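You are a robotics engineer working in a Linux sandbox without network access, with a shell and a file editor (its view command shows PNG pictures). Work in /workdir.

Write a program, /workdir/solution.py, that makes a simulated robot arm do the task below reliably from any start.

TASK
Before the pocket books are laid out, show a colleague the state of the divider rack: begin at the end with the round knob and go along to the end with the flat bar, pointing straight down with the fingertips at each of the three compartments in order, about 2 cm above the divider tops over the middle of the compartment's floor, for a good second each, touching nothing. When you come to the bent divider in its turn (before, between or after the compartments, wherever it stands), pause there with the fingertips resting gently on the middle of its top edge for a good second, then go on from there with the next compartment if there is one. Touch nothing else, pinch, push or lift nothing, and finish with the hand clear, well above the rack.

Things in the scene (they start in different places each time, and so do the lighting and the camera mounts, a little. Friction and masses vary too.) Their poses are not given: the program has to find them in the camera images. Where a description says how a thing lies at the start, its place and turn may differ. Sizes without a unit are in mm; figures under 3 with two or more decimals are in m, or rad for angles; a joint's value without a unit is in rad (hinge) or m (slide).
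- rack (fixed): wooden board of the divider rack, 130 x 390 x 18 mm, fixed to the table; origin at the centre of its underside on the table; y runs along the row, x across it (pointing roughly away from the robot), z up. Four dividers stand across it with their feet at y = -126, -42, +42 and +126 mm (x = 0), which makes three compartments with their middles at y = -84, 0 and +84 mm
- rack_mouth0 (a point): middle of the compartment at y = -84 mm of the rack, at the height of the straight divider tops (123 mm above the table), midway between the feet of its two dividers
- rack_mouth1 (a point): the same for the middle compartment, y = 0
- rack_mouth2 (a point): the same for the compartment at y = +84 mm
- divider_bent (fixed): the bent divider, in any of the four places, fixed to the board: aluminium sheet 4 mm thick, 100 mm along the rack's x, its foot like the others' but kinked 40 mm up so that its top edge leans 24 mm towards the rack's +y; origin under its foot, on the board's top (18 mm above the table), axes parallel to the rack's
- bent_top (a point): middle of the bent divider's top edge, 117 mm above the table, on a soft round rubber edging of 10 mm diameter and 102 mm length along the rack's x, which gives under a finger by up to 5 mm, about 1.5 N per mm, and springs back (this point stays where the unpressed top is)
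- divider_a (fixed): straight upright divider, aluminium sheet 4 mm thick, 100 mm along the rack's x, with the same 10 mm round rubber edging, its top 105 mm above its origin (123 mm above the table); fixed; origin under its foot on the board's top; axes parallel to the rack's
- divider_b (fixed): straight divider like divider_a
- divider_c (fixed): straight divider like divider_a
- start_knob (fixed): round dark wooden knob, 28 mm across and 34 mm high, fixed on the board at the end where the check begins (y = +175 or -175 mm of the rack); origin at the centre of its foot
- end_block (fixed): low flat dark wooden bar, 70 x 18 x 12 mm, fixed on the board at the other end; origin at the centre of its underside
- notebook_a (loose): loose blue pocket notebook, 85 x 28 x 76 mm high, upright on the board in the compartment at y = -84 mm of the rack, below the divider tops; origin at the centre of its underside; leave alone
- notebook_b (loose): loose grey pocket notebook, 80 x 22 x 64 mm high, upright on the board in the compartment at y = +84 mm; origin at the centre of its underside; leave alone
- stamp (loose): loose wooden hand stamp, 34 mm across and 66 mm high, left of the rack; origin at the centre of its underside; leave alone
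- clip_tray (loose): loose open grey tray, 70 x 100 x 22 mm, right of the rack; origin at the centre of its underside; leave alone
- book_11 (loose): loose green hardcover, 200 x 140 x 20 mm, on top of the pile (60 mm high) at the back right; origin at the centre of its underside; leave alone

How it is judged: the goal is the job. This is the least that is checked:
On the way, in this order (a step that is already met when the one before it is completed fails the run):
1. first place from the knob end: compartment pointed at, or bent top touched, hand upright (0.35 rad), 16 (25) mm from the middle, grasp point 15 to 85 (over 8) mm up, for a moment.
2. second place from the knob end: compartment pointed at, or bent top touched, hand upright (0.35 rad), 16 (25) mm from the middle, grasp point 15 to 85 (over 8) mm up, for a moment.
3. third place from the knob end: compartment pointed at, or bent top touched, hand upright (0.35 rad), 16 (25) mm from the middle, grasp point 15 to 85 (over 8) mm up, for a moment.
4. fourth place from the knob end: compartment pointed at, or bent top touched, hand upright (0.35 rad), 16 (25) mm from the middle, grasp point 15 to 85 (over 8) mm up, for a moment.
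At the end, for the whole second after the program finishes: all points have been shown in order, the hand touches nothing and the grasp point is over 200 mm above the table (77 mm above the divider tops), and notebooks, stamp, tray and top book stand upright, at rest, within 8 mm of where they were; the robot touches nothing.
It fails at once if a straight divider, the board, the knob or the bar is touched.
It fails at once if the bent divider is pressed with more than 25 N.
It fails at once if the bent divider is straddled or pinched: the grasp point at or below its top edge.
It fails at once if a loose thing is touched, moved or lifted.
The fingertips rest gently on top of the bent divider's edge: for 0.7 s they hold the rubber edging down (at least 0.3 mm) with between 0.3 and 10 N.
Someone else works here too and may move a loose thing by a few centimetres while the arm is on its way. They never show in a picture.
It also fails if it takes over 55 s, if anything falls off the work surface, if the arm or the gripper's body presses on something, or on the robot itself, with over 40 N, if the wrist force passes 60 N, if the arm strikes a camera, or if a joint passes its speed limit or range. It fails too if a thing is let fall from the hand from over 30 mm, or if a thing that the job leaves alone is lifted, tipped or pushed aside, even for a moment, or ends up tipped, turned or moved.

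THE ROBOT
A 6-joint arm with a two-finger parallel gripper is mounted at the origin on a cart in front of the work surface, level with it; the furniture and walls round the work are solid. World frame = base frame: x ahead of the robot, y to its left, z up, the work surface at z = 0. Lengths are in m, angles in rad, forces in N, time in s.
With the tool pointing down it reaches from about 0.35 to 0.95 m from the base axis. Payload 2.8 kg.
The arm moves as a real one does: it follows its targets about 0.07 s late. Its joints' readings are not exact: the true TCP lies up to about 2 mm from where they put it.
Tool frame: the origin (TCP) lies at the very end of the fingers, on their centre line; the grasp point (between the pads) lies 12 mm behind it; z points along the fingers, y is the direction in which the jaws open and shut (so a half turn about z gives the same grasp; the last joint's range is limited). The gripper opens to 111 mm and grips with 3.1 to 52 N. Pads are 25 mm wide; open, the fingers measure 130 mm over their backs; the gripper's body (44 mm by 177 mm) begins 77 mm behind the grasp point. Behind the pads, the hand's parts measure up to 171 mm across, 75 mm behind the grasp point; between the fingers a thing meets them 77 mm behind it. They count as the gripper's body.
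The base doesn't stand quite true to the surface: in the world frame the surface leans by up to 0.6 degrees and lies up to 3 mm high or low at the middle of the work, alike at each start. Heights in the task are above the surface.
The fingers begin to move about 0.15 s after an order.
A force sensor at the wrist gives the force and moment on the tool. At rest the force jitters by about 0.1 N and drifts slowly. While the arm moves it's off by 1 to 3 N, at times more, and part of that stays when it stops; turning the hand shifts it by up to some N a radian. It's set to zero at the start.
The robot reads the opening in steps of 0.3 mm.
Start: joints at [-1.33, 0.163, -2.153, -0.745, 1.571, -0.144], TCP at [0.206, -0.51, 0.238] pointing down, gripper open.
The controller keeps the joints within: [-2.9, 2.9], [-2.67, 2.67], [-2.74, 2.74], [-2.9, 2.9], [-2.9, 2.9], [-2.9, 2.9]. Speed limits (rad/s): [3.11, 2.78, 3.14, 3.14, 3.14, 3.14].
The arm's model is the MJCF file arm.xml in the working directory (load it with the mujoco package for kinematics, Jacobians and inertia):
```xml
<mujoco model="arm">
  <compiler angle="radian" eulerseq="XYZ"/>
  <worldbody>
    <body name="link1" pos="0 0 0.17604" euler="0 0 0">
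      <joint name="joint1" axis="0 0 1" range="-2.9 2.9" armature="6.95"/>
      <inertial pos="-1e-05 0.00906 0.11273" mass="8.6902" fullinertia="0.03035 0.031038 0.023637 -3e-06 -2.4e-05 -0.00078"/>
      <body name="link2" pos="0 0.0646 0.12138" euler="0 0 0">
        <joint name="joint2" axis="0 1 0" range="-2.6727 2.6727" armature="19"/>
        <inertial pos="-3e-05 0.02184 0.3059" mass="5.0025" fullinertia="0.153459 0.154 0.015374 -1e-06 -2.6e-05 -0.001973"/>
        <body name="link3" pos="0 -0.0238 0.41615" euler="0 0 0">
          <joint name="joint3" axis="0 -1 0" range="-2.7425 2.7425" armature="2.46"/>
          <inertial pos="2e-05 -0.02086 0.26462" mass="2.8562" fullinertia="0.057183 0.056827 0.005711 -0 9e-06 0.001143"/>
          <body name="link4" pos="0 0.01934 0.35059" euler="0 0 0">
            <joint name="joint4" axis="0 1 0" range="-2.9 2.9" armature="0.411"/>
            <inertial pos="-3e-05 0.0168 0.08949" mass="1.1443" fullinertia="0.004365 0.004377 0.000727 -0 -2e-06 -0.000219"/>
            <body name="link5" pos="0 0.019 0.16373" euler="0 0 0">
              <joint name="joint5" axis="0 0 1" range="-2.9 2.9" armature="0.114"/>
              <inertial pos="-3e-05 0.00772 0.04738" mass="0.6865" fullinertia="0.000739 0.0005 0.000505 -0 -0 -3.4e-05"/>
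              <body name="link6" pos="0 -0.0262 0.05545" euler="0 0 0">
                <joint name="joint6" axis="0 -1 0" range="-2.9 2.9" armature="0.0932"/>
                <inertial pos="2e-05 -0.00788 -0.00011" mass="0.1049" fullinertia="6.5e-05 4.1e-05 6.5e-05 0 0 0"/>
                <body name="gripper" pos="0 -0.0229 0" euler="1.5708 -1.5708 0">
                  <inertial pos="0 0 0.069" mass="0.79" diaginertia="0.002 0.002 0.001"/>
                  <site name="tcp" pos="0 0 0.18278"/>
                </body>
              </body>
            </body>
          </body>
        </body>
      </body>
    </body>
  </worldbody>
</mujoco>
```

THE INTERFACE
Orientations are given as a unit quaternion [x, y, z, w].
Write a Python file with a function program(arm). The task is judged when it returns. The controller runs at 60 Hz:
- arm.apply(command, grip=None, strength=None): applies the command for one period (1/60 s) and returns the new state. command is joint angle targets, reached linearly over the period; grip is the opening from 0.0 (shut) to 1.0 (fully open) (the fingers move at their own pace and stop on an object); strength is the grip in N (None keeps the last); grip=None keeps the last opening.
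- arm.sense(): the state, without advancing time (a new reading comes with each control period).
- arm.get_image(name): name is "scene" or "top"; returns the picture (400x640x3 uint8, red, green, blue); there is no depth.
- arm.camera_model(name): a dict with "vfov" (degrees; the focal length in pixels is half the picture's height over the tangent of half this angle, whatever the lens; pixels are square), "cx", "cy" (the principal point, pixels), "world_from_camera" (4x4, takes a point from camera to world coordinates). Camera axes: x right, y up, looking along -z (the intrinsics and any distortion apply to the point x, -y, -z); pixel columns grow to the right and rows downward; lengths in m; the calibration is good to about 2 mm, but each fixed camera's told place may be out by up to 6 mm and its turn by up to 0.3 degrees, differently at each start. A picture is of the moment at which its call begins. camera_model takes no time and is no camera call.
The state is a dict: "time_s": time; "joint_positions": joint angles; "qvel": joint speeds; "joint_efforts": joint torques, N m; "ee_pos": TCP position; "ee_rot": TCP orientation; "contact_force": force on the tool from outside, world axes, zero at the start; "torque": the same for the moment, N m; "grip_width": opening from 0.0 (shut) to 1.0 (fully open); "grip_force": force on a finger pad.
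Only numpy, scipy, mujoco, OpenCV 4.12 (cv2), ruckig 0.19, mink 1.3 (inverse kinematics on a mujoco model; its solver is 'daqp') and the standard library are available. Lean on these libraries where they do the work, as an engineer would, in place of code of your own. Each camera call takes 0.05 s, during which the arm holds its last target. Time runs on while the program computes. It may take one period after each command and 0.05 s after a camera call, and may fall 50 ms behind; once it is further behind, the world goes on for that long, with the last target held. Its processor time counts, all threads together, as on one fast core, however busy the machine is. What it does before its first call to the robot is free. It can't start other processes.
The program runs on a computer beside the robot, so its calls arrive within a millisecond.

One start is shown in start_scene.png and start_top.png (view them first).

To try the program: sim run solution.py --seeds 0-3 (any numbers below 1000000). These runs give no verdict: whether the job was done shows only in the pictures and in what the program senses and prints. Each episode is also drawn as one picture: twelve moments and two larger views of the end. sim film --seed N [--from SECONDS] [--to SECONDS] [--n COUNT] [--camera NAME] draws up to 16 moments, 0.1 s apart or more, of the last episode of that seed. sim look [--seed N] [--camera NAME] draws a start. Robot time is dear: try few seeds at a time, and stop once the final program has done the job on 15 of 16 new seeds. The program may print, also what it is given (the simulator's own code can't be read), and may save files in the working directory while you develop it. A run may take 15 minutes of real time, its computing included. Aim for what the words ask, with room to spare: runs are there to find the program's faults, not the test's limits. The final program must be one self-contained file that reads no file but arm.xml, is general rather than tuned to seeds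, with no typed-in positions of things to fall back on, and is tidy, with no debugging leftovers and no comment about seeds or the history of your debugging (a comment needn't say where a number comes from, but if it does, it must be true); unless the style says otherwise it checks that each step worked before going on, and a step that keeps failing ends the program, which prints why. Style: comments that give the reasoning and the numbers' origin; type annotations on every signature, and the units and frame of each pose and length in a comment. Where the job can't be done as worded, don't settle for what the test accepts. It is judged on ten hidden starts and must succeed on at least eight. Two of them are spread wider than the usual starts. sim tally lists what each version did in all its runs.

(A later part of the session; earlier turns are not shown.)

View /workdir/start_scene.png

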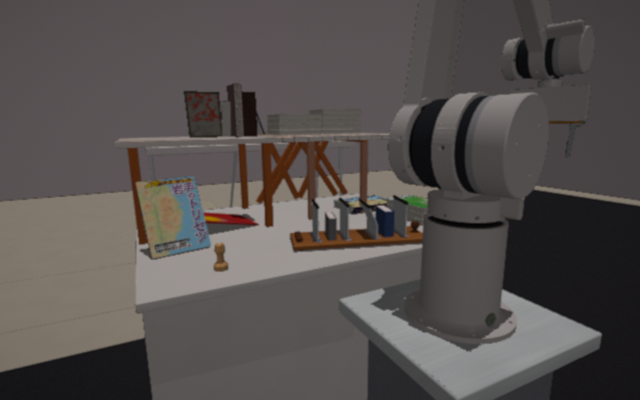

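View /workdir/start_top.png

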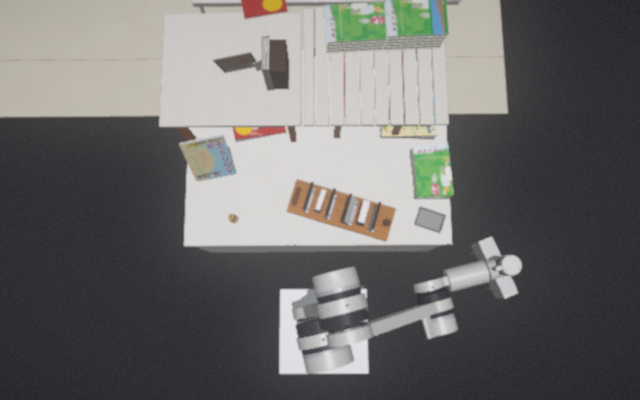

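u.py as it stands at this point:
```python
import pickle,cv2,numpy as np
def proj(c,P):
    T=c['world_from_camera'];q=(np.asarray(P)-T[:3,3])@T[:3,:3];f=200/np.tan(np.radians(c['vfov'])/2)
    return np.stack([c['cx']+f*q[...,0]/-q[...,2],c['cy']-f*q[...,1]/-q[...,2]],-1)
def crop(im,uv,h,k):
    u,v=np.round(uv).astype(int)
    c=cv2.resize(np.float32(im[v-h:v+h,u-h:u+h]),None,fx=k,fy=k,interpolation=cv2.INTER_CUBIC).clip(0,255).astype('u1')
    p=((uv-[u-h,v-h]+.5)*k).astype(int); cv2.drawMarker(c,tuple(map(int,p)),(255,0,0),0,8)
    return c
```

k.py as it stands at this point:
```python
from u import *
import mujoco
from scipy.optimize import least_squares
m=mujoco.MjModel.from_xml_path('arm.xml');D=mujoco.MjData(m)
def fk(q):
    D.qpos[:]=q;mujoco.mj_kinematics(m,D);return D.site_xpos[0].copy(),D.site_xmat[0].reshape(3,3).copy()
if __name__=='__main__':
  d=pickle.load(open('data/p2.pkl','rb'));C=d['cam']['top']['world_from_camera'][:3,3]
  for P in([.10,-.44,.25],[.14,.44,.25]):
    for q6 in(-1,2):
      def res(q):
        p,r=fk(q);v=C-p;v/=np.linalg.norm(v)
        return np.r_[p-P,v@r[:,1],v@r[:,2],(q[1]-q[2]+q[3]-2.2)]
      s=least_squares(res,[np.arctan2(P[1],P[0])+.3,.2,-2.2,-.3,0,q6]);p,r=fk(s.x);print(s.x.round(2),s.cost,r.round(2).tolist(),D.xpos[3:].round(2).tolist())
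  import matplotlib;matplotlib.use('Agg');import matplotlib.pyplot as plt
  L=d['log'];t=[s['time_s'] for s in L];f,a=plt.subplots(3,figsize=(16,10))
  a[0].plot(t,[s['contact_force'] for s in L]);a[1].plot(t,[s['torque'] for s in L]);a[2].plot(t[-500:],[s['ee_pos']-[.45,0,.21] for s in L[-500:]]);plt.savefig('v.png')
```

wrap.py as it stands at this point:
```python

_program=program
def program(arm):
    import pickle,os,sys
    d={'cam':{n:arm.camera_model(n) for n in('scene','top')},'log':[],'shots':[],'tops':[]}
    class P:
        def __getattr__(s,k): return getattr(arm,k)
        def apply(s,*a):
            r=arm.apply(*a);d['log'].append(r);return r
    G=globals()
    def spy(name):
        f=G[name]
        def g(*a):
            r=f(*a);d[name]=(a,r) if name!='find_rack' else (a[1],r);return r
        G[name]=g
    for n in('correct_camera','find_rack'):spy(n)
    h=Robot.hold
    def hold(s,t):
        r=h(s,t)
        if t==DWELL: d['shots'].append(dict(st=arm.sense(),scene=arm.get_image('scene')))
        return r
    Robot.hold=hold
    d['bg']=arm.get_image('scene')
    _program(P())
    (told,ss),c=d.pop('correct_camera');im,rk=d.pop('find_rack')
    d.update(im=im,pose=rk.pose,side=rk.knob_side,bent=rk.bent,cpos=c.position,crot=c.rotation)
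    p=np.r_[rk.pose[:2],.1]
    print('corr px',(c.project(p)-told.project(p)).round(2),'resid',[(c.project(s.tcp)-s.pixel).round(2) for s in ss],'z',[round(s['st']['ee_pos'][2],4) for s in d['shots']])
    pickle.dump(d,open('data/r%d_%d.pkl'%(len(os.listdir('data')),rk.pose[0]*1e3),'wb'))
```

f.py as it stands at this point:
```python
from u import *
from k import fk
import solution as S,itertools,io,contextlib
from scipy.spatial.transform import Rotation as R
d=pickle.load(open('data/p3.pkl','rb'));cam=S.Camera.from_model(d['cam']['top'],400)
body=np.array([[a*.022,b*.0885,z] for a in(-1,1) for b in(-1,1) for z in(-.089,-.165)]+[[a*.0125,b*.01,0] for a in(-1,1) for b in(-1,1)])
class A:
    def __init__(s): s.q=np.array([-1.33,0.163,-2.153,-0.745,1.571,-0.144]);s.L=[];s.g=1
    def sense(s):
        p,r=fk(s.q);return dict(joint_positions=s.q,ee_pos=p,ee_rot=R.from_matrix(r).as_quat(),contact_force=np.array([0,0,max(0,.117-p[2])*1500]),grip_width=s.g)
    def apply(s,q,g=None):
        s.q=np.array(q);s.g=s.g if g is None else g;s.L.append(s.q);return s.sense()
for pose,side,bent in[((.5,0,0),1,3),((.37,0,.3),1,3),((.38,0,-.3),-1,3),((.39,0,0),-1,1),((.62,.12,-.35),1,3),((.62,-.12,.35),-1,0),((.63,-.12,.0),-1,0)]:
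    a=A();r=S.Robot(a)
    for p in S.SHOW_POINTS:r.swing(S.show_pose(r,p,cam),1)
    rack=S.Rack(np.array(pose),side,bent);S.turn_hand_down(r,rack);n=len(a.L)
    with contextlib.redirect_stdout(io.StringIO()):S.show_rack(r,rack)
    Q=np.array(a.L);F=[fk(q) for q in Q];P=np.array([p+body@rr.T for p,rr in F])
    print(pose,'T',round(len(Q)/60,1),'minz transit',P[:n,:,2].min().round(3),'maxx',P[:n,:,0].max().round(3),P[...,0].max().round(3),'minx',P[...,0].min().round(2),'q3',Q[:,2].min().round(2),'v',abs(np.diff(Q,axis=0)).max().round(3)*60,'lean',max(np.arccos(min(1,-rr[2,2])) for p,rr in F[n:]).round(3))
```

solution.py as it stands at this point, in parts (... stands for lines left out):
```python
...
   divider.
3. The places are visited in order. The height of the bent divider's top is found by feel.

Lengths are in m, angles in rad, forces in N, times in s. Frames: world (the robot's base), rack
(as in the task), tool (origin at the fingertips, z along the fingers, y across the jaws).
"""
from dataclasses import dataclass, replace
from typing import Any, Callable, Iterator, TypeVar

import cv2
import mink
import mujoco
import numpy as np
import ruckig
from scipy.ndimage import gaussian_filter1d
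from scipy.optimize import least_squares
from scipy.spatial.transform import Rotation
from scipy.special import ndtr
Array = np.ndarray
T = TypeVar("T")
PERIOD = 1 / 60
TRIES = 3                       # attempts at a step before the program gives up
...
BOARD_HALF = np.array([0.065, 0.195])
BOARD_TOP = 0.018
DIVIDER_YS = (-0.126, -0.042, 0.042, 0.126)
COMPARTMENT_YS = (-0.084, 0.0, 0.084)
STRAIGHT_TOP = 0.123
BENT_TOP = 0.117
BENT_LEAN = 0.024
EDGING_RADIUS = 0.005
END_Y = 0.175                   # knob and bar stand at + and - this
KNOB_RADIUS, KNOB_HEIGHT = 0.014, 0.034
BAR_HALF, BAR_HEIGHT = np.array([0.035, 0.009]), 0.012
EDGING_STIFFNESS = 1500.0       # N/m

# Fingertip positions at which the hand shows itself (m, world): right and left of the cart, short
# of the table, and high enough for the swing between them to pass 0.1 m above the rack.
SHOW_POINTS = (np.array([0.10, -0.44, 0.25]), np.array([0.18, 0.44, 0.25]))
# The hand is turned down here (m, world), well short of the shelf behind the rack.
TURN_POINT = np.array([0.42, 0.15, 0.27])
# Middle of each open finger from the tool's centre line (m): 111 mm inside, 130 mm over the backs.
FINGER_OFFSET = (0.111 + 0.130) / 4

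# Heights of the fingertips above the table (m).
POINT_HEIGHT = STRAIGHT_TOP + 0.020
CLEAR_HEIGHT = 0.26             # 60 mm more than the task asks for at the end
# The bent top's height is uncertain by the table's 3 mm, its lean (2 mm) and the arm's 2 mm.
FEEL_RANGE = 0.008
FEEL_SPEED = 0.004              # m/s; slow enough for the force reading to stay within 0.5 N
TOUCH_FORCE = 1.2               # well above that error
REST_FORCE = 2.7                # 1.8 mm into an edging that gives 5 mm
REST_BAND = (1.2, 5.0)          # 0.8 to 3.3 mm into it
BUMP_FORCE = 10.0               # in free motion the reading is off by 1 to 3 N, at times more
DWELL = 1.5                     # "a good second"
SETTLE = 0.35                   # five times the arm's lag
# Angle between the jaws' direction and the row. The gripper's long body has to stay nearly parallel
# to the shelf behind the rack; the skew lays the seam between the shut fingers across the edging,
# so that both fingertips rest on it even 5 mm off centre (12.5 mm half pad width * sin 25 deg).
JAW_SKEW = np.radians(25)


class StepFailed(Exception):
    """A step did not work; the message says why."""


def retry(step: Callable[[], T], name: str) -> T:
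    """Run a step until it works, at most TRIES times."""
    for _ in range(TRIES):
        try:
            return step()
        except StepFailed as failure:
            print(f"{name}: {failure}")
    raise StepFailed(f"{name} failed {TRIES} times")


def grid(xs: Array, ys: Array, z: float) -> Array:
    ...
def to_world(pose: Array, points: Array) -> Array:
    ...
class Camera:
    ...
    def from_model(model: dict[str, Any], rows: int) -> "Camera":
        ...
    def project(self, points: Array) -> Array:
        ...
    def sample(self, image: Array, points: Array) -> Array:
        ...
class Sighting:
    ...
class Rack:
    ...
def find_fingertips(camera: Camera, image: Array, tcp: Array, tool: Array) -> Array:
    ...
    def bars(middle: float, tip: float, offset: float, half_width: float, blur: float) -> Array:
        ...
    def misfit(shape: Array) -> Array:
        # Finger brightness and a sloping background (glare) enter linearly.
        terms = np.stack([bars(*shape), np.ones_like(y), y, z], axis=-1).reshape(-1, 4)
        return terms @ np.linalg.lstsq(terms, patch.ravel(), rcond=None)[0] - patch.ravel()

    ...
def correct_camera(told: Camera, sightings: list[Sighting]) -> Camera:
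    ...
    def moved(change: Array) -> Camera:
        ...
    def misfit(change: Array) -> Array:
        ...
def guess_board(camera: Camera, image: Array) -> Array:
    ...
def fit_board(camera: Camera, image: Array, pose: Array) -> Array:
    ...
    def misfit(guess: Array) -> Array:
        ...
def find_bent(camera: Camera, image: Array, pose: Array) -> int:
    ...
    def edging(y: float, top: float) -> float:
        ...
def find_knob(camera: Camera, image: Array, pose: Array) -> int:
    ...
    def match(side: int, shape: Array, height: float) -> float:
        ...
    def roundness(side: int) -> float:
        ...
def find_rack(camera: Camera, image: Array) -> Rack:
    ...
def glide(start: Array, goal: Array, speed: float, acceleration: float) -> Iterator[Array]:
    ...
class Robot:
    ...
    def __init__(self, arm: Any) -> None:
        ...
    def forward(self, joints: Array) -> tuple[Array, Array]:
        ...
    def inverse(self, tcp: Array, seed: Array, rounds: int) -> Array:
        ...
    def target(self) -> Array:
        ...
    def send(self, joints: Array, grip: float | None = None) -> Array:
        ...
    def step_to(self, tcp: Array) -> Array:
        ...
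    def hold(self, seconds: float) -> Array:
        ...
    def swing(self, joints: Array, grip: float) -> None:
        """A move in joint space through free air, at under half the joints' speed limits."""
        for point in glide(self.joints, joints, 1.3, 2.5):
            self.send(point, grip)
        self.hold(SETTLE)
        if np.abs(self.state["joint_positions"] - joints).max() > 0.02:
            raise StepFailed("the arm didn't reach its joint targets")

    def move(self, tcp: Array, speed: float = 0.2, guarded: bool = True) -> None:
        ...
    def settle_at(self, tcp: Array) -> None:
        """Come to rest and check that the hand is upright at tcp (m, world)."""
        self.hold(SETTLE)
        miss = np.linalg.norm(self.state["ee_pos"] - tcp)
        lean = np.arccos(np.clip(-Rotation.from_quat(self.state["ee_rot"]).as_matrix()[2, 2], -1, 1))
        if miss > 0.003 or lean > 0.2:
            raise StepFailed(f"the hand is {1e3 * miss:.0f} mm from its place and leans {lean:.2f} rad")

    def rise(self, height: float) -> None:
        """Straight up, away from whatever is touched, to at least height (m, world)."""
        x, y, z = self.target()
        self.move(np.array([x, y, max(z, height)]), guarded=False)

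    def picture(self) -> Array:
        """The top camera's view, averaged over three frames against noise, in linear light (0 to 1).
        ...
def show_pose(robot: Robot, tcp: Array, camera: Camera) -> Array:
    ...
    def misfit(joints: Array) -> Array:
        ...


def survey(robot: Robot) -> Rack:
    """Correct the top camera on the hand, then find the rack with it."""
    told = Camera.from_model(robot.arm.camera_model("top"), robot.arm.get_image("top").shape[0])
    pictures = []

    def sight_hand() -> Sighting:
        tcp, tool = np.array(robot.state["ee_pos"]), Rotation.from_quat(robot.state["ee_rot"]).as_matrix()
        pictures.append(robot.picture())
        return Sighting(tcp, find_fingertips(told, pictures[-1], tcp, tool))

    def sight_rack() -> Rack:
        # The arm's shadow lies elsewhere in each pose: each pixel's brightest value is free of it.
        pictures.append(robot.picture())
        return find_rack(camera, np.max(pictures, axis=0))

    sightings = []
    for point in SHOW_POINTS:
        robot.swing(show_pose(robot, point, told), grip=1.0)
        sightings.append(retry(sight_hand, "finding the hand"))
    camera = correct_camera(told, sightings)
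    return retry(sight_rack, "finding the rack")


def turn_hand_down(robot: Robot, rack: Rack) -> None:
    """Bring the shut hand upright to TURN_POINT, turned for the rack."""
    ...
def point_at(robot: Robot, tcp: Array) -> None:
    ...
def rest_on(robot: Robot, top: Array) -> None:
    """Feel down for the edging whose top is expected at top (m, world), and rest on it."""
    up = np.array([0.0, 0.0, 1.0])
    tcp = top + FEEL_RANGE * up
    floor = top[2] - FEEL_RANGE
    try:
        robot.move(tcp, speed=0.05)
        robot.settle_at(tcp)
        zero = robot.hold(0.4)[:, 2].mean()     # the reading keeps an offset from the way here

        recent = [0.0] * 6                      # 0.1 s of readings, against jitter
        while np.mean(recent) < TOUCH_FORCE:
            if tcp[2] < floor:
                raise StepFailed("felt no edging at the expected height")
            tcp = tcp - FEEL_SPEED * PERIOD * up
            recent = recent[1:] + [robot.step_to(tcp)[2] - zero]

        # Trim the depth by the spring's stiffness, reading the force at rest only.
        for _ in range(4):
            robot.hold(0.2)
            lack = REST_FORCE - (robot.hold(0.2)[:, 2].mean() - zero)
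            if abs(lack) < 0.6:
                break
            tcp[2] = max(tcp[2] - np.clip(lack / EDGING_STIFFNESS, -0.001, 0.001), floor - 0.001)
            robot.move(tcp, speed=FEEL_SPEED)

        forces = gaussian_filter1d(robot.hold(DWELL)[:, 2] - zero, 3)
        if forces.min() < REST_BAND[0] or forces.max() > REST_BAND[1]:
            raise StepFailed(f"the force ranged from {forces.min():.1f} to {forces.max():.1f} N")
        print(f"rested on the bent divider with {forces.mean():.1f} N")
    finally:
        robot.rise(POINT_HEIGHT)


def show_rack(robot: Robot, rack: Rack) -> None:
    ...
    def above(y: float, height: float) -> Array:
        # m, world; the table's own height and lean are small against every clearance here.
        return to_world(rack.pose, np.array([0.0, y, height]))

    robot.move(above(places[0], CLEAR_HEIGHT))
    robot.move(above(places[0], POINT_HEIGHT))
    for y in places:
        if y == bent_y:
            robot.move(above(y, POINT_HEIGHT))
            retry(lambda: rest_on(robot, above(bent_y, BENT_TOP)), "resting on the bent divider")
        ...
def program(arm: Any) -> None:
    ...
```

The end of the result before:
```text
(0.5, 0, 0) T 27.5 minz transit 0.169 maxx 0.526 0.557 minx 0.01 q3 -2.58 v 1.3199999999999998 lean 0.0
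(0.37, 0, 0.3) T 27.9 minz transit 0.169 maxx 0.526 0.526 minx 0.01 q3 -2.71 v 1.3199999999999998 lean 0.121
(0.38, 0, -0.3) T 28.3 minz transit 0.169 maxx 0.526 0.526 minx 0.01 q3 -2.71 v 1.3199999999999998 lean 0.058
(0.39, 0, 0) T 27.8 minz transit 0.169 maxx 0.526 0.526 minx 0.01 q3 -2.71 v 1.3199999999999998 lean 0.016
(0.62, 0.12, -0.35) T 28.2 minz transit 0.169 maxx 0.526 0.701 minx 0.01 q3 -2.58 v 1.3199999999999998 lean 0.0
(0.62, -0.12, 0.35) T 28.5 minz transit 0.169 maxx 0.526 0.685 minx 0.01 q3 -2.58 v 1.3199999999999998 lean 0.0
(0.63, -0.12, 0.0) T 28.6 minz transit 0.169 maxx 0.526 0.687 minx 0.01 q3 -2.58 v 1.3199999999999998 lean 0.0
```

```bash
cd /workdir; sed -i 's/TURN_POINT = np.array(\[0.42, 0.15, 0.27\])/TURN_POINT = np.array([0.42, 0.15, 0.32])/' solution.py; python3 f.py | head -1; cat solution.py wrap.py > dev.py; sim run dev.py --seeds 105,109,121 || true
```

```text
(0.5, 0, 0) T 27.5 minz transit 0.169 maxx 0.526 0.557 minx 0.01 q3 -2.58 v 1.3199999999999998 lean 0.0
seed 105: ran (30.7 s, 0.22 s of it while the program computed)
  peaks (forces smoothed over 0.04 s; joint_speed as a share of its limit): {'wrist_N': 3.8, 'joint_speed': 0.42}
  printed:
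    rack at x = 0.5895 m, y = -0.0453 m, yaw = 0.000 rad; knob at its -y end; bent divider at y = -126 mm
    rested on the bent divider with 2.7 N
    pointed at the compartment at y = -84 mm
    pointed at the compartment at y = +0 mm
    pointed at the compartment at y = +84 mm
    done: all four places shown, hand clear
    corr px [-3.51 -1.74] resid [array([-0.04, -0.02]), array([0.16, 0.08])] z [np.float64(0.1141), np.float64(0.143), np.float64(0.143), np.float64(0.143)]
seed 109: ran (30.4 s, 0.22 s of it while the program computed)
  peaks (forces smoothed over 0.04 s; joint_speed as a share of its limit): {'wrist_N': 3.49, 'joint_speed': 0.42}
  printed:
    rack at x = 0.4298 m, y = -0.0694 m, yaw = -0.104 rad; knob at its -y end; bent divider at y = +42 mm
    pointed at the compartment at y = -84 mm
    pointed at the compartment at y = +0 mm
    rested on the bent divider with 2.5 N
    pointed at the compartment at y = +84 mm
    done: all four places shown, hand clear
    corr px [2.91 0.99] resid [array([-0.13,  0.17]), array([ 0.03, -0.2 ])] z [np.float64(0.143), np.float64(0.1431), np.float64(0.1153), np.float64(0.143)]
seed 121: ran (29.24 s, 0.23 s of it while the program computed)
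  peaks (forces smoothed over 0.04 s; joint_speed as a share of its limit): {'wrist_N': 2.3, 'joint_speed': 0.42}
  printed:
    rack at x = 0.4720 m, y = -0.0924 m, yaw = 0.046 rad; knob at its +y end; bent divider at y = -42 mm
    pointed at the compartment at y = +84 mm
    pointed at the compartment at y = +0 mm
    rested on the bent divider with 2.2 N
    pointed at the compartment at y = -84 mm
    done: all four places shown, hand clear
    corr px [1.73 0.92] resid [array([-0.15,  0.  ]), array([ 0.1 , -0.02])] z [np.float64(0.1431), np.float64(0.1426), np.float64(0.1151), np.float64(0.1428)]
seed 105 drawn, picture: /workdir/pics/film_7_105.png
seed 109 drawn, picture: /workdir/pics/film_7_109.png
seed 121 drawn, picture: /workdir/pics/film_7_121.png
3 run
```

```bash
cd /workdir; cat > v2.py <<'E'
from u import *
import glob,sys,os,solution as S
from k import fk
fs=sorted(glob.glob('data/r*.pkl'),key=os.path.getmtime)[-int(sys.argv[1]):]
rows=[]
for f in fs:
    d=pickle.load(open(f,'rb'));c=d['cam']['scene']
    rows.append(np.hstack([crop(255*(s['scene']/255)**.7,proj(c,s['st']['ee_pos']),28,8) for s in d['shots']]))
    L=d['log'];P=np.array([s['ee_pos'] for s in L]);F=np.array([s['contact_force'] for s in L])
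    i=np.where(P[:,2]<.126)[0];print(f,[(round(P[j,2]*1e3,1),round(F[j-3:j+3,2].mean(),1)) for j in i[::12]].__repr__().replace('np.float64',''))
    j=P[:,2][:600].argmin();print(P[j], abs(F[:,:2][i]).max())
cv2.imwrite('v.png',np.vstack(rows)[...,::-1])
E
python3 v2.py 3; sim film --seed 105 --from 14 --to 21 --n 4 --camera top
```

View /workdir/v.png

View /workdir/pics/film_7_105.png

```text
data/r28_471.pkl [((125.6), (-0.1)), ((123.3), (0.2)), ((123.2), (-0.1)), ((123.7), (-0.1)), ((124.8), (0.1)), ((125.2), (0.1)), ((125.8), (-0.0)), ((124.5), (0.3)), ((122.2), (0.0)), ((121.3), (-0.0)), ((120.4), (0.2)), ((119.6), (0.2)), ((118.8), (-0.0)), ((118.0), (0.1)), ((117.2), (0.1)), ((116.4), (0.3)), ((115.6), (1.2)), ((115.1), (2.1)), ((115.1), (2.1)), ((115.1), (2.1)), ((115.1), (2.2)), ((115.1), (2.2)), ((115.1), (2.2)), ((115.1), (2.2)), ((115.1), (2.3)), ((115.1), (2.2)), ((115.1), (2.3)), ((115.4), (1.9))]
[ 0.09982095 -0.46054156  0.18411066] 2.502098482668503
data/r29_429.pkl [((126.0), (-0.2)), ((123.4), (0.0)), ((123.2), (0.0)), ((124.6), (0.1)), ((125.0), (0.3)), ((125.0), (0.0)), ((125.9), (-0.0)), ((123.4), (0.0)), ((122.0), (0.3)), ((121.1), (0.3)), ((120.3), (0.5)), ((119.5), (0.1)), ((118.6), (0.3)), ((117.8), (0.5)), ((117.0), (0.1)), ((116.3), (1.2)), ((115.6), (2.0)), ((115.6), (2.2)), ((115.6), (2.2)), ((115.4), (2.3)), ((115.3), (2.5)), ((115.4), (2.7)), ((115.3), (2.7)), ((115.3), (2.7)), ((115.3), (2.6)), ((115.3), (2.7)), ((115.3), (2.7)), ((115.2), (2.6)), ((115.3), (2.6)), ((115.5), (2.6)), ((124.7), (0.5))]
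[ 0.09933089 -0.46059204  0.18331215] 3.220410671426113
data/r30_589.pkl [((125.5), (-0.2)), ((123.4), (0.1)), ((123.4), (-0.2)), ((123.4), (0.0)), ((123.4), (-0.0)), ((124.3), (-0.0)), ((124.9), (0.1)), ((125.4), (-0.0)), ((125.2), (-0.0)), ((122.2), (-0.2)), ((120.7), (0.1)), ((119.9), (0.1)), ((119.1), (-0.0)), ((118.2), (0.2)), ((117.5), (0.1)), ((116.6), (0.1)), ((115.8), (0.3)), ((115.1), (1.4)), ((114.8), (2.0)), ((114.8), (2.0)), ((114.8), (2.1)), ((114.5), (2.4)), ((114.3), (2.7)), ((114.3), (2.6)), ((114.3), (2.6)), ((114.3), (2.7)), ((114.3), (2.6)), ((114.1), (2.8)), ((114.1), (2.9)), ((114.1), (2.8)), ((114.1), (2.9)), ((114.8), (1.1))]
[ 0.09904503 -0.46090171  0.18290447] 2.616277220885451
picture: /workdir/pics/part_0_105.png
```

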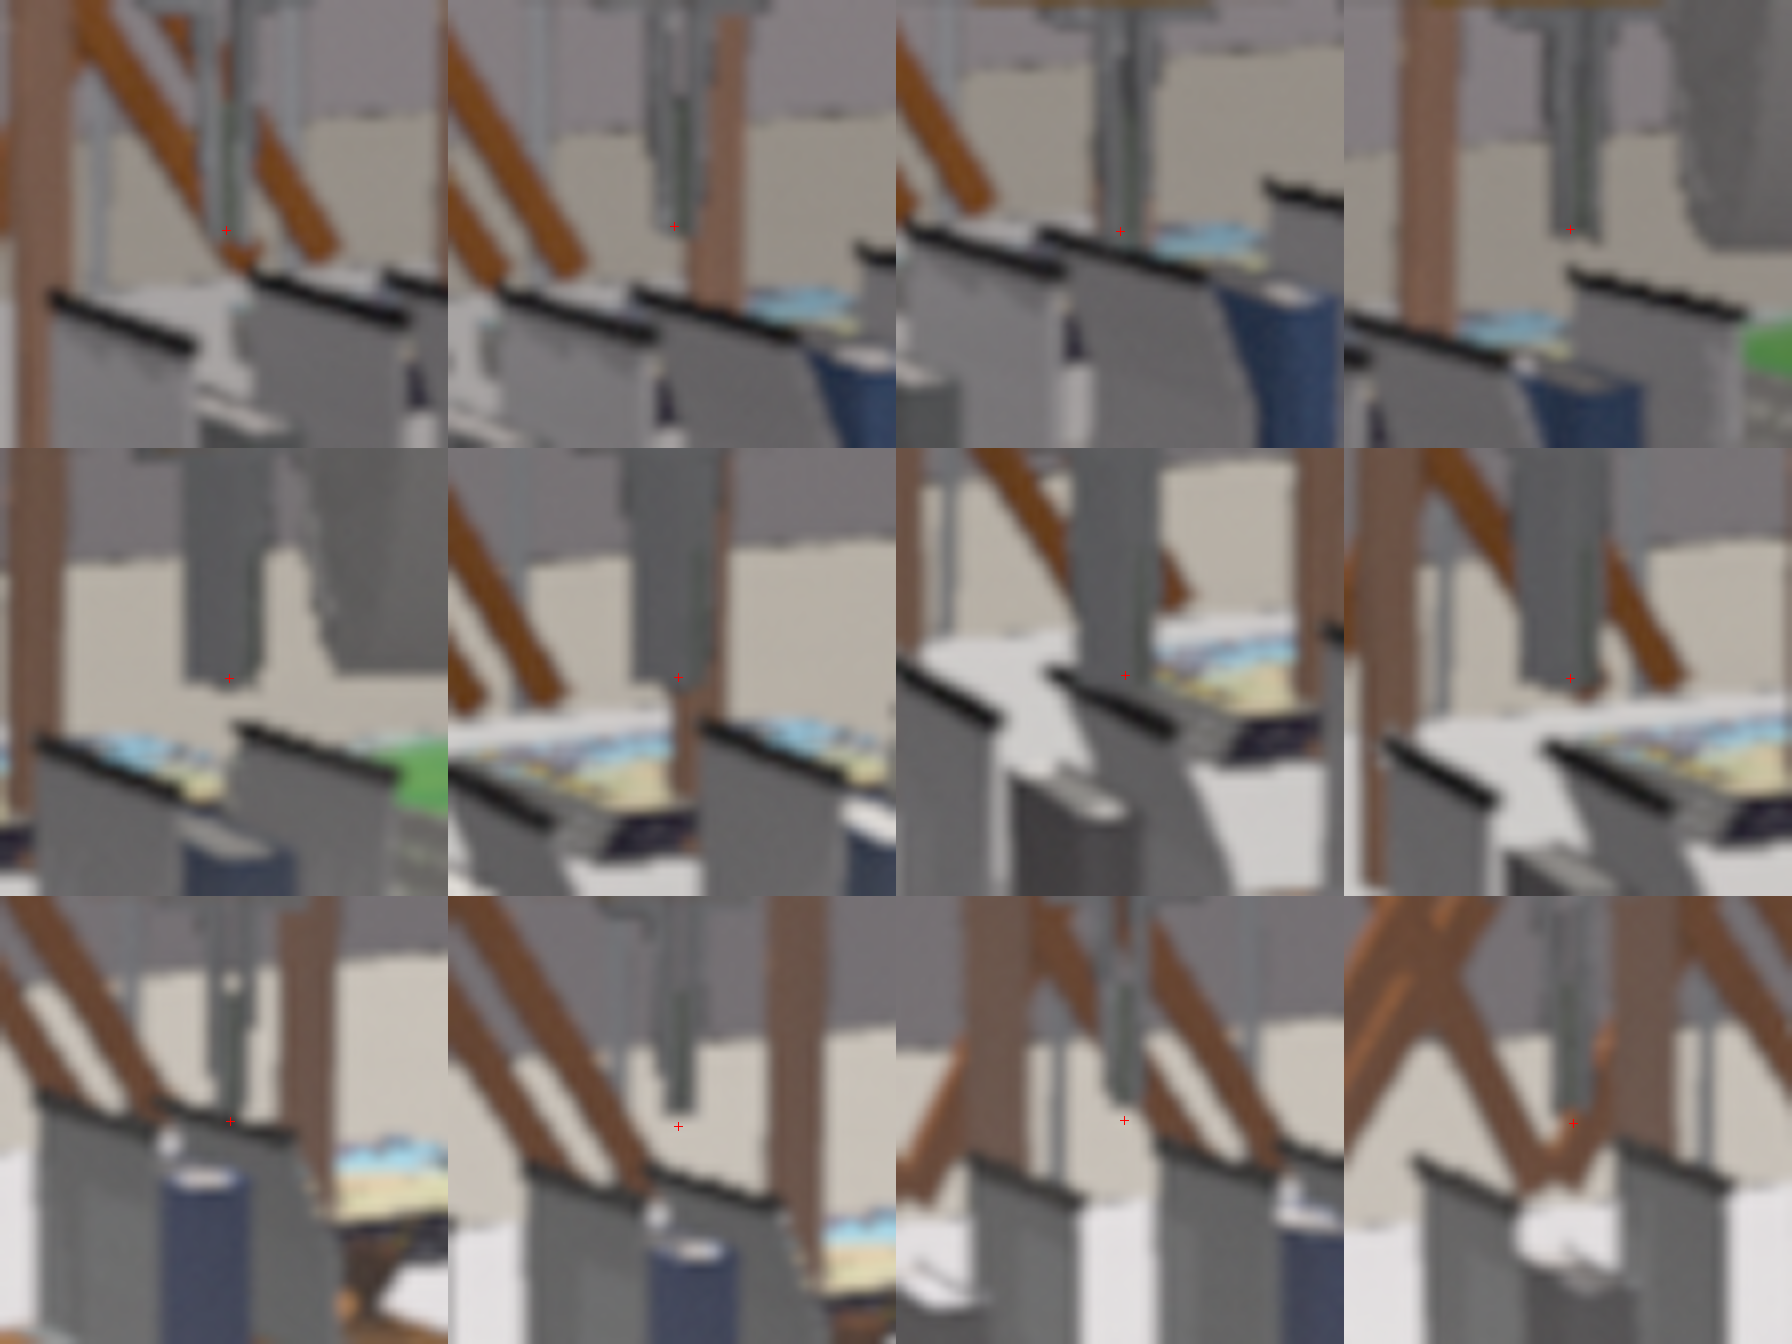

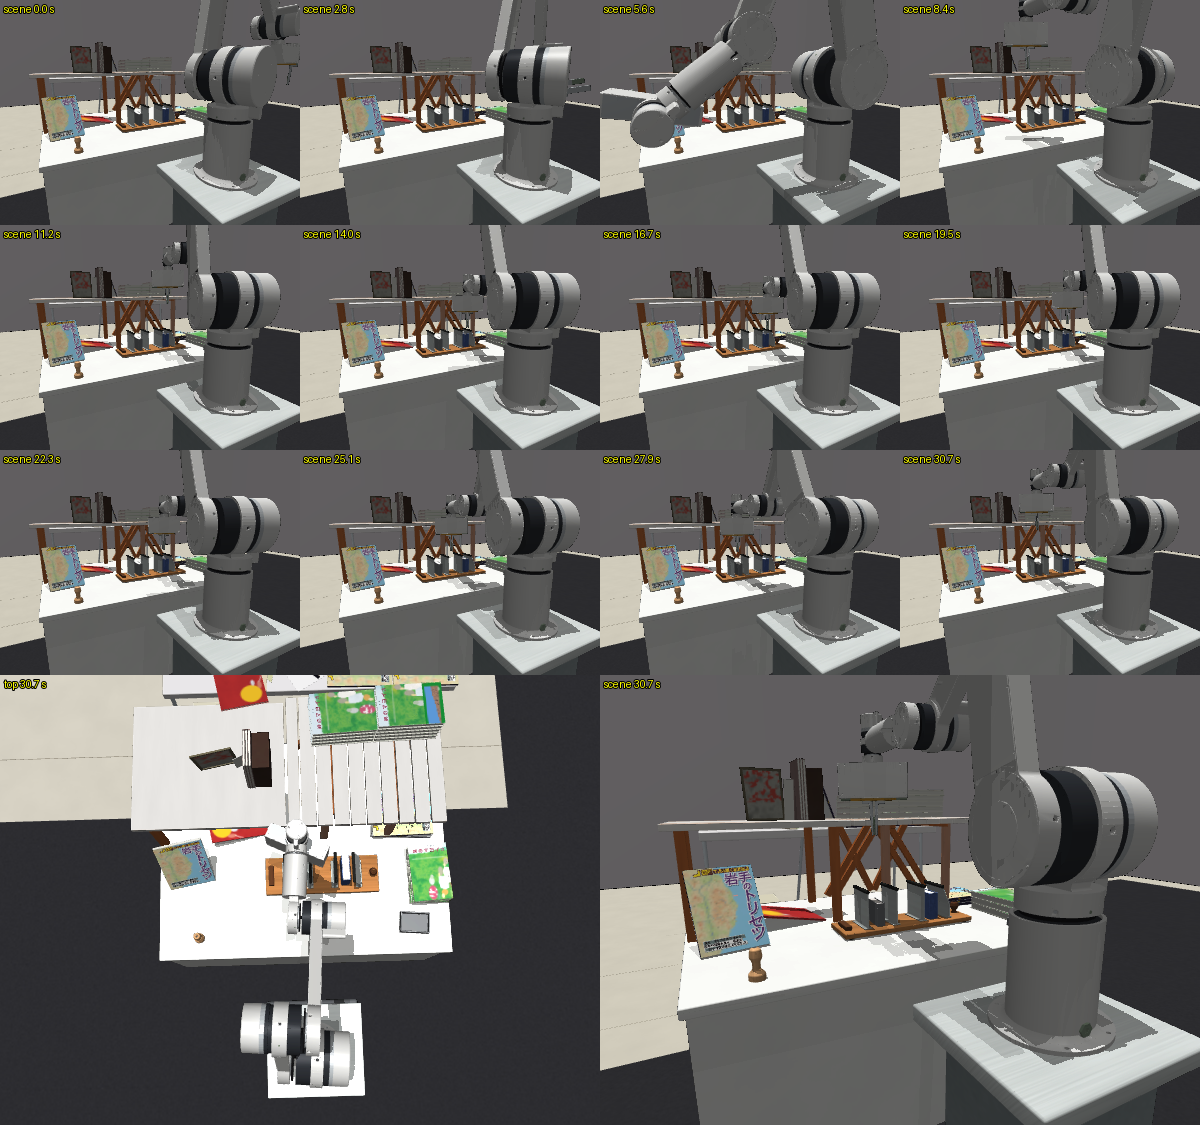

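```bash
cd /workdir; cat > v3.py <<'E'
from u import *
import glob,os,solution as S
for f in sorted(glob.glob('data/r*.pkl'),key=os.path.getmtime)[-3:][1:2]:
    d=pickle.load(open(f,'rb'));L=d['log'];P=np.array([s['ee_pos'] for s in L]);F=np.array([s['contact_force'] for s in L])
    top=S.to_world(d['pose'],np.array([0,S.DIVIDER_YS[d['bent']]+.024,.117]))
    i=np.where(P[:,2]<.126)[0]
    for j in range(i[0]-90,i[-1]+40,9): print(round(L[j]['time_s'],2),((P[j]-top)*1e3).round(1),F[j-2:j+3].mean(0).round(1))
E
python3 v3.py
```

```text
17.1 [ -6.8 -65.5  26.1] [ 0.4 -0.7  0.1]
17.25 [ -6.8 -65.5  26.1] [ 0.3 -0.9 -0. ]
17.4 [ -6.1 -60.5  26.1] [ 0.7 -1.5 -0. ]
17.55 [ -4.8 -43.3  25.5] [-0.5 -0.5  0.9]
17.7 [ -3.1 -22.   25.5] [0.1 0.2 0.4]
17.85 [-2.4 -5.2 25.5] [ 0.2 -0.9 -0.3]
18.0 [-2.3  0.8 25.5] [ 0.4 -0.4  0.1]
18.15 [-0.9  0.7 26.4] [ 0.4 -0.9  0.3]
18.3 [ 0.9  0.3 25.7] [-0.1 -0.3  0.6]
18.45 [ 3.8 -0.2 19. ] [ 0.7 -1.  -0.3]
18.6 [1.3 0.3 9. ] [-0.1 -0.8 -0.1]
18.75 [0.  0.5 6.4] [ 0.3 -0.6  0. ]
18.9 [-0.3  0.5  6.2] [ 0.3 -0.4  0.1]
19.05 [-0.4  0.6  6.4] [ 0.6 -0.6  0.1]
19.2 [-0.   0.5  7.6] [ 0.7 -0.6  0.1]
19.35 [0.1 0.5 8. ] [ 0.5 -0.7  0.2]
19.5 [0.  0.5 8. ] [ 0.4 -0.6  0.1]
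19.65 [0.4 0.4 8.4] [ 0.4 -0.7  0.2]
19.8 [0.8 0.3 8.9] [ 0.1 -0.6 -0.1]
19.95 [0.9 0.3 8.5] [ 0.4 -0.4 -0.1]
20.1 [0.3 0.4 6.4] [ 0.3 -0.1  0.1]
20.25 [ 0.  -0.1  5.2] [ 0.2 -0.6  0.2]
20.4 [ 0.1 -0.2  4.6] [-0.1 -0.5  0.2]
20.55 [ 0.  -0.2  3.9] [ 0.3 -0.4  0.3]
20.7 [ 0.  -0.2  3.3] [ 0.1 -0.4  0.5]
20.85 [ 0.  -0.2  2.6] [ 0.3 -0.3  0.2]
21.0 [ 0.  -0.2  2. ] [ 0.2 -0.2  0.2]
21.15 [ 0.  -0.2  1.5] [ 0.3 -0.5  0.4]
21.3 [-0.  -0.2  0.8] [ 0.2 -0.6  0.5]
21.45 [ 0.  -0.2  0.3] [ 0.2 -0.4  0.2]
21.6 [ 0.  -0.2 -0.3] [-0.  -0.4  0.6]
21.75 [ 0.1 -0.2 -0.9] [-0.4 -0.3  1.6]
21.9 [ 0.  -0.2 -1.4] [-0.  -0.2  2.1]
22.05 [ 0.  -0.2 -1.4] [-0.1 -0.3  2.1]
22.2 [ 0.  -0.2 -1.4] [-0.  -0.3  2.1]
22.35 [ 0.1 -0.2 -1.3] [-0.9 -0.3  2.1]
22.5 [ 0.2 -0.2 -1.6] [-0.7 -0.4  2.3]
22.65 [ 0.2 -0.2 -1.6] [-0.8 -0.2  2.5]
22.8 [ 0.2 -0.2 -1.6] [-0.7 -0.3  2.5]
22.95 [ 0.1 -0.2 -1.7] [ 1.4 -0.7  2.8]
23.1 [-0.  -0.2 -1.7] [ 2.7 -0.9  2.7]
23.25 [-0.  -0.2 -1.7] [ 2.6 -0.9  2.7]
23.4 [-0.  -0.2 -1.7] [ 2.7 -0.9  2.7]
23.55 [-0.  -0.2 -1.7] [ 2.7 -0.9  2.6]
23.7 [ 0.  -0.2 -1.7] [ 2.6 -1.   2.7]
23.85 [-0.  -0.2 -1.7] [ 2.6 -1.   2.7]
24.0 [-0.  -0.2 -1.8] [ 2.7 -0.8  2.6]
24.15 [-0.  -0.2 -1.7] [ 2.7 -1.   2.6]
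24.35 [-0.  -0.2 -1.7] [ 2.7 -0.9  2.6]
24.5 [-0.  -0.2 -1.7] [ 2.7 -0.9  2.7]
24.65 [-4.1  0.6  0.1] [ 1.  -0.4  0.3]
24.8 [-5.1  0.8 12.6] [ 0.7 -0.5  0.9]
24.95 [-3.1  0.4 23.3] [ 0.6 -0.8  0.2]
25.1 [-1.4  0.1 25.5] [ 0.4 -0.4  0.4]
25.25 [-0.5  0.5 26. ] [ 0.1 -0.7  0.2]
25.4 [ 0.9  7.7 26.7] [ 0.4 -0.9 -0.1]
```

```bash
cd /workdir; python3 - <<'E'
s=open('solution.py').read()
def rep(a,b):
    global s
    assert s.count(a)==1,a
    s=s.replace(a,b)
rep("REST_FORCE = 2.7                # 1.8 mm into an edging that gives 5 mm\nREST_BAND = (1.2, 5.0)          # 0.8 to 3.3 mm into it",
    "REST_FORCE = 3.0                # 2 mm into an edging that gives 5 mm\nREST_BAND = (1.2, 5.2)          # 0.8 to 3.5 mm into it")
rep('''def retry(step: Callable[[], T], name: str) -> T:
    """Run a step until it works, at most TRIES times."""
    for _ in range(TRIES):
        try:
            return step()''','''def retry(step: Callable[[int], T], name: str) -> T:
    """Run a step until it works, at most TRIES times; it is given the attempt's index."""
    for attempt in range(TRIES):
        try:
            return step(attempt)''')
rep('''        # Finger brightness and a sloping background (glare) enter linearly.
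        terms = np.stack([bars(*shape), np.ones_like(y), y, z], axis=-1).reshape(-1, 4)
''','''        # The brightnesses enter linearly: one for each finger, changing along it (shadows), and a
        # sloping background (glare).
        both = bars(*shape)
        one = both * (y > shape[0])
        terms = np.stack([both, one, both * z, one * z, np.ones_like(y), y, z], axis=-1).reshape(patch.size, -1)
''')
rep('''        self.hold(SETTLE)
        miss = np.linalg.norm(self.state["ee_pos"] - tcp)
''','''        for _ in range(TRIES):          # the servos overshoot by about 2 mm and creep back
            self.hold(SETTLE)
            miss = np.linalg.norm(self.state["ee_pos"] - tcp)
            if miss < 0.002:
                break
''')
rep('''    def rise(self, height: float) -> None:
        """Straight up, away from whatever is touched, to at least height (m, world)."""''','''    def rise(self, height: float, speed: float = 0.2) -> None:
        """Straight up, away from whatever is touched, to at least height (m, world) at speed (m/s)."""''')
rep("max(z, height)]), guarded=False)","max(z, height)]), speed, guarded=False)")
rep('''    finally:
        robot.rise(POINT_HEIGHT)''','''    finally:
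        # Joint friction pulls a quick start sideways, which would drag the tips over the rubber.
        robot.rise(tcp[2] + 0.005, speed=FEEL_SPEED)
        robot.rise(POINT_HEIGHT)''')
rep('''    def sight_hand() -> Sighting:
''','''    def sight_hand(point: Array, attempt: int) -> Sighting:
        # point is in m, world; each further attempt is higher and further back, in other light.
        robot.swing(show_pose(robot, point + attempt * np.array([-0.03, 0.0, 0.06]), told), grip=1.0)
''')
rep("def sight_rack() -> Rack:","def sight_rack(_attempt: int) -> Rack:")
rep('''    sightings = []
    for point in SHOW_POINTS:
        robot.swing(show_pose(robot, point, told), grip=1.0)
        sightings.append(retry(sight_hand, "finding the hand"))
''','''    sightings = [retry(partial(sight_hand, point), "finding the hand") for point in SHOW_POINTS]
''')
rep("from typing import","from functools import partial\nfrom typing import")
rep("retry(lambda: rest_on","retry(lambda _: rest_on")
rep("if abs(lack) < 0.6:","if abs(lack) < 0.5:")
rep("# of the table, and high enough for the swing between them to pass 0.1 m above the rack.","# of the table, and high enough for the swing between them to pass well above the rack.")
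open('solution.py','w').write(s)
w=open('wrap.py').read()
w=w.replace("    h=Robot.hold","""    ls=least_squares
    def lsq(f,*a,**k):
        r=ls(f,*a,**k)
        if len(r.x)==5: print('fingers',(r.x*1e3).round(1),'expl',round(1-np.var(r.fun)/np.var(sys._getframe(1).f_locals['patch']),3))
        return r
    G['least_squares']=lsq
    h=Robot.hold""").replace("round(s['st']['ee_pos'][2],4)","round(float(s['st']['ee_pos'][2]),4)")
open('wrap.py','w').write(w)
E
python3 - <<'E'
import sys;sys.path.insert(0,'/workdir')
import os;os.chdir('/workdir')
from u import *
import solution as S
from k import fk,D
d=pickle.load(open('data/p3.pkl','rb'));cam=S.Camera.from_model(d['cam']['top'],400)
class A:
    def sense(s):return dict(joint_positions=np.zeros(6))
r=S.Robot(A())
for p in S.SHOW_POINTS:
    for a in range(3):
        q=S.show_pose(r,p+a*np.array([-.03,0,.06]),cam);fk(q);print(q.round(2),D.xpos[5].round(2))
E
cat solution.py wrap.py > dev.py; sim run dev.py --seeds 111,115,117,123; python3 v2.py 4 >/dev/null
```

View /workdir/v.png

```text
[-1.02  0.39 -2.58 -0.77 -0.23 -0.76] [ 0.25 -0.26  0.24]
[-1.08  0.14 -2.55 -0.49 -0.24 -0.75] [ 0.23 -0.27  0.3 ]
[-1.14 -0.07 -2.48 -0.21 -0.25 -0.74] [ 0.21 -0.28  0.36]
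[ 1.51  0.3  -2.4  -0.49  0.   -0.7 ] [-0.05  0.41  0.28]
[ 1.58  0.1  -2.36 -0.26  0.   -0.7 ] [-0.08  0.39  0.34]
[ 1.65 -0.06 -2.29 -0.03  0.   -0.69] [-0.11  0.38  0.4 ]
seed 111: ran (31.05 s, 0.2 s of it while the program computed)
  peaks (forces smoothed over 0.04 s; joint_speed as a share of its limit): {'wrist_N': 4.58, 'joint_speed': 0.42}
  printed:
    fingers [ 3.7  5.1 60.6  3.8  2.7] expl 0.981
    fingers [-4.6  1.3 60.8  4.1  2.7] expl 0.981
    rack at x = 0.5678 m, y = -0.0745 m, yaw = 0.091 rad; knob at its +y end; bent divider at y = -42 mm
    pointed at the compartment at y = +84 mm
    pointed at the compartment at y = +0 mm
    rested on the bent divider with 2.8 N
    pointed at the compartment at y = -84 mm
    done: all four places shown, hand clear
    corr px [ 1.82 -0.06] resid [array([-0.13, -0.09]), array([0.08, 0.11])] z [0.1431, 0.1428, 0.1145, 0.1428]
seed 115: ran (31.27 s, 0.21 s of it while the program computed)
  peaks (forces smoothed over 0.04 s; joint_speed as a share of its limit): {'wrist_N': 4.23, 'joint_speed': 0.42}
  printed:
    fingers [ 1.   3.7 60.9  4.2  2.6] expl 0.983
    fingers [-1.4 -0.8 60.8  4.2  2.7] expl 0.986
    rack at x = 0.5721 m, y = 0.0774 m, yaw = 0.190 rad; knob at its -y end; bent divider at y = -126 mm
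    rested on the bent divider with 2.9 N
    pointed at the compartment at y = -84 mm
    pointed at the compartment at y = +0 mm
    pointed at the compartment at y = +84 mm
    done: all four places shown, hand clear
    corr px [0.75 0.3 ] resid [array([-0.14, -0.06]), array([0.12, 0.06])] z [0.1145, 0.1431, 0.143, 0.1431]
seed 117: ran (31.13 s, 0.22 s of it while the program computed)
  peaks (forces smoothed over 0.04 s; joint_speed as a share of its limit): {'wrist_N': 3.98, 'joint_speed': 0.42}
  printed:
    fingers [-6.2  2.6 60.8  4.1  2.7] expl 0.978
    fingers [ 5.5 -4.3 60.8  4.   2.7] expl 0.986
    rack at x = 0.5378 m, y = 0.0641 m, yaw = -0.087 rad; knob at its +y end; bent divider at y = +126 mm
    rested on the bent divider with 3.2 N
    pointed at the compartment at y = +84 mm
    pointed at the compartment at y = +0 mm
    pointed at the compartment at y = -84 mm
    done: all four places shown, hand clear
    corr px [-1.13  1.21] resid [array([-0.18, -0.11]), array([0.22, 0.08])] z [0.1156, 0.1433, 0.143, 0.143]
seed 123: ran (31.03 s, 0.23 s of it while the program computed)
  peaks (forces smoothed over 0.04 s; joint_speed as a share of its limit): {'wrist_N': 3.56, 'joint_speed': 0.42}
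  printed:
    fingers [ 0.5 -9.6 60.5  3.8  2.8] expl 0.989
    fingers [ 8.7  2.1 60.6  4.   2.7] expl 0.985
    rack at x = 0.5383 m, y = -0.0813 m, yaw = -0.193 rad; knob at its +y end; bent divider at y = +42 mm
    pointed at the compartment at y = +84 mm
    rested on the bent divider with 3.1 N
    pointed at the compartment at y = +0 mm
    pointed at the compartment at y = -84 mm
    done: all four places shown, hand clear
    corr px [-2.5  -1.75] resid [array([-0.16,  0.22]), array([ 0.23, -0.16])] z [0.1429, 0.1147, 0.1436, 0.143]
seed 111 drawn, picture: /workdir/pics/film_11_111.png
seed 115 drawn, picture: /workdir/pics/film_11_115.png
seed 117 drawn, picture: /workdir/pics/film_11_117.png
seed 123 drawn, picture: /workdir/pics/film_11_123.png
4 run
```

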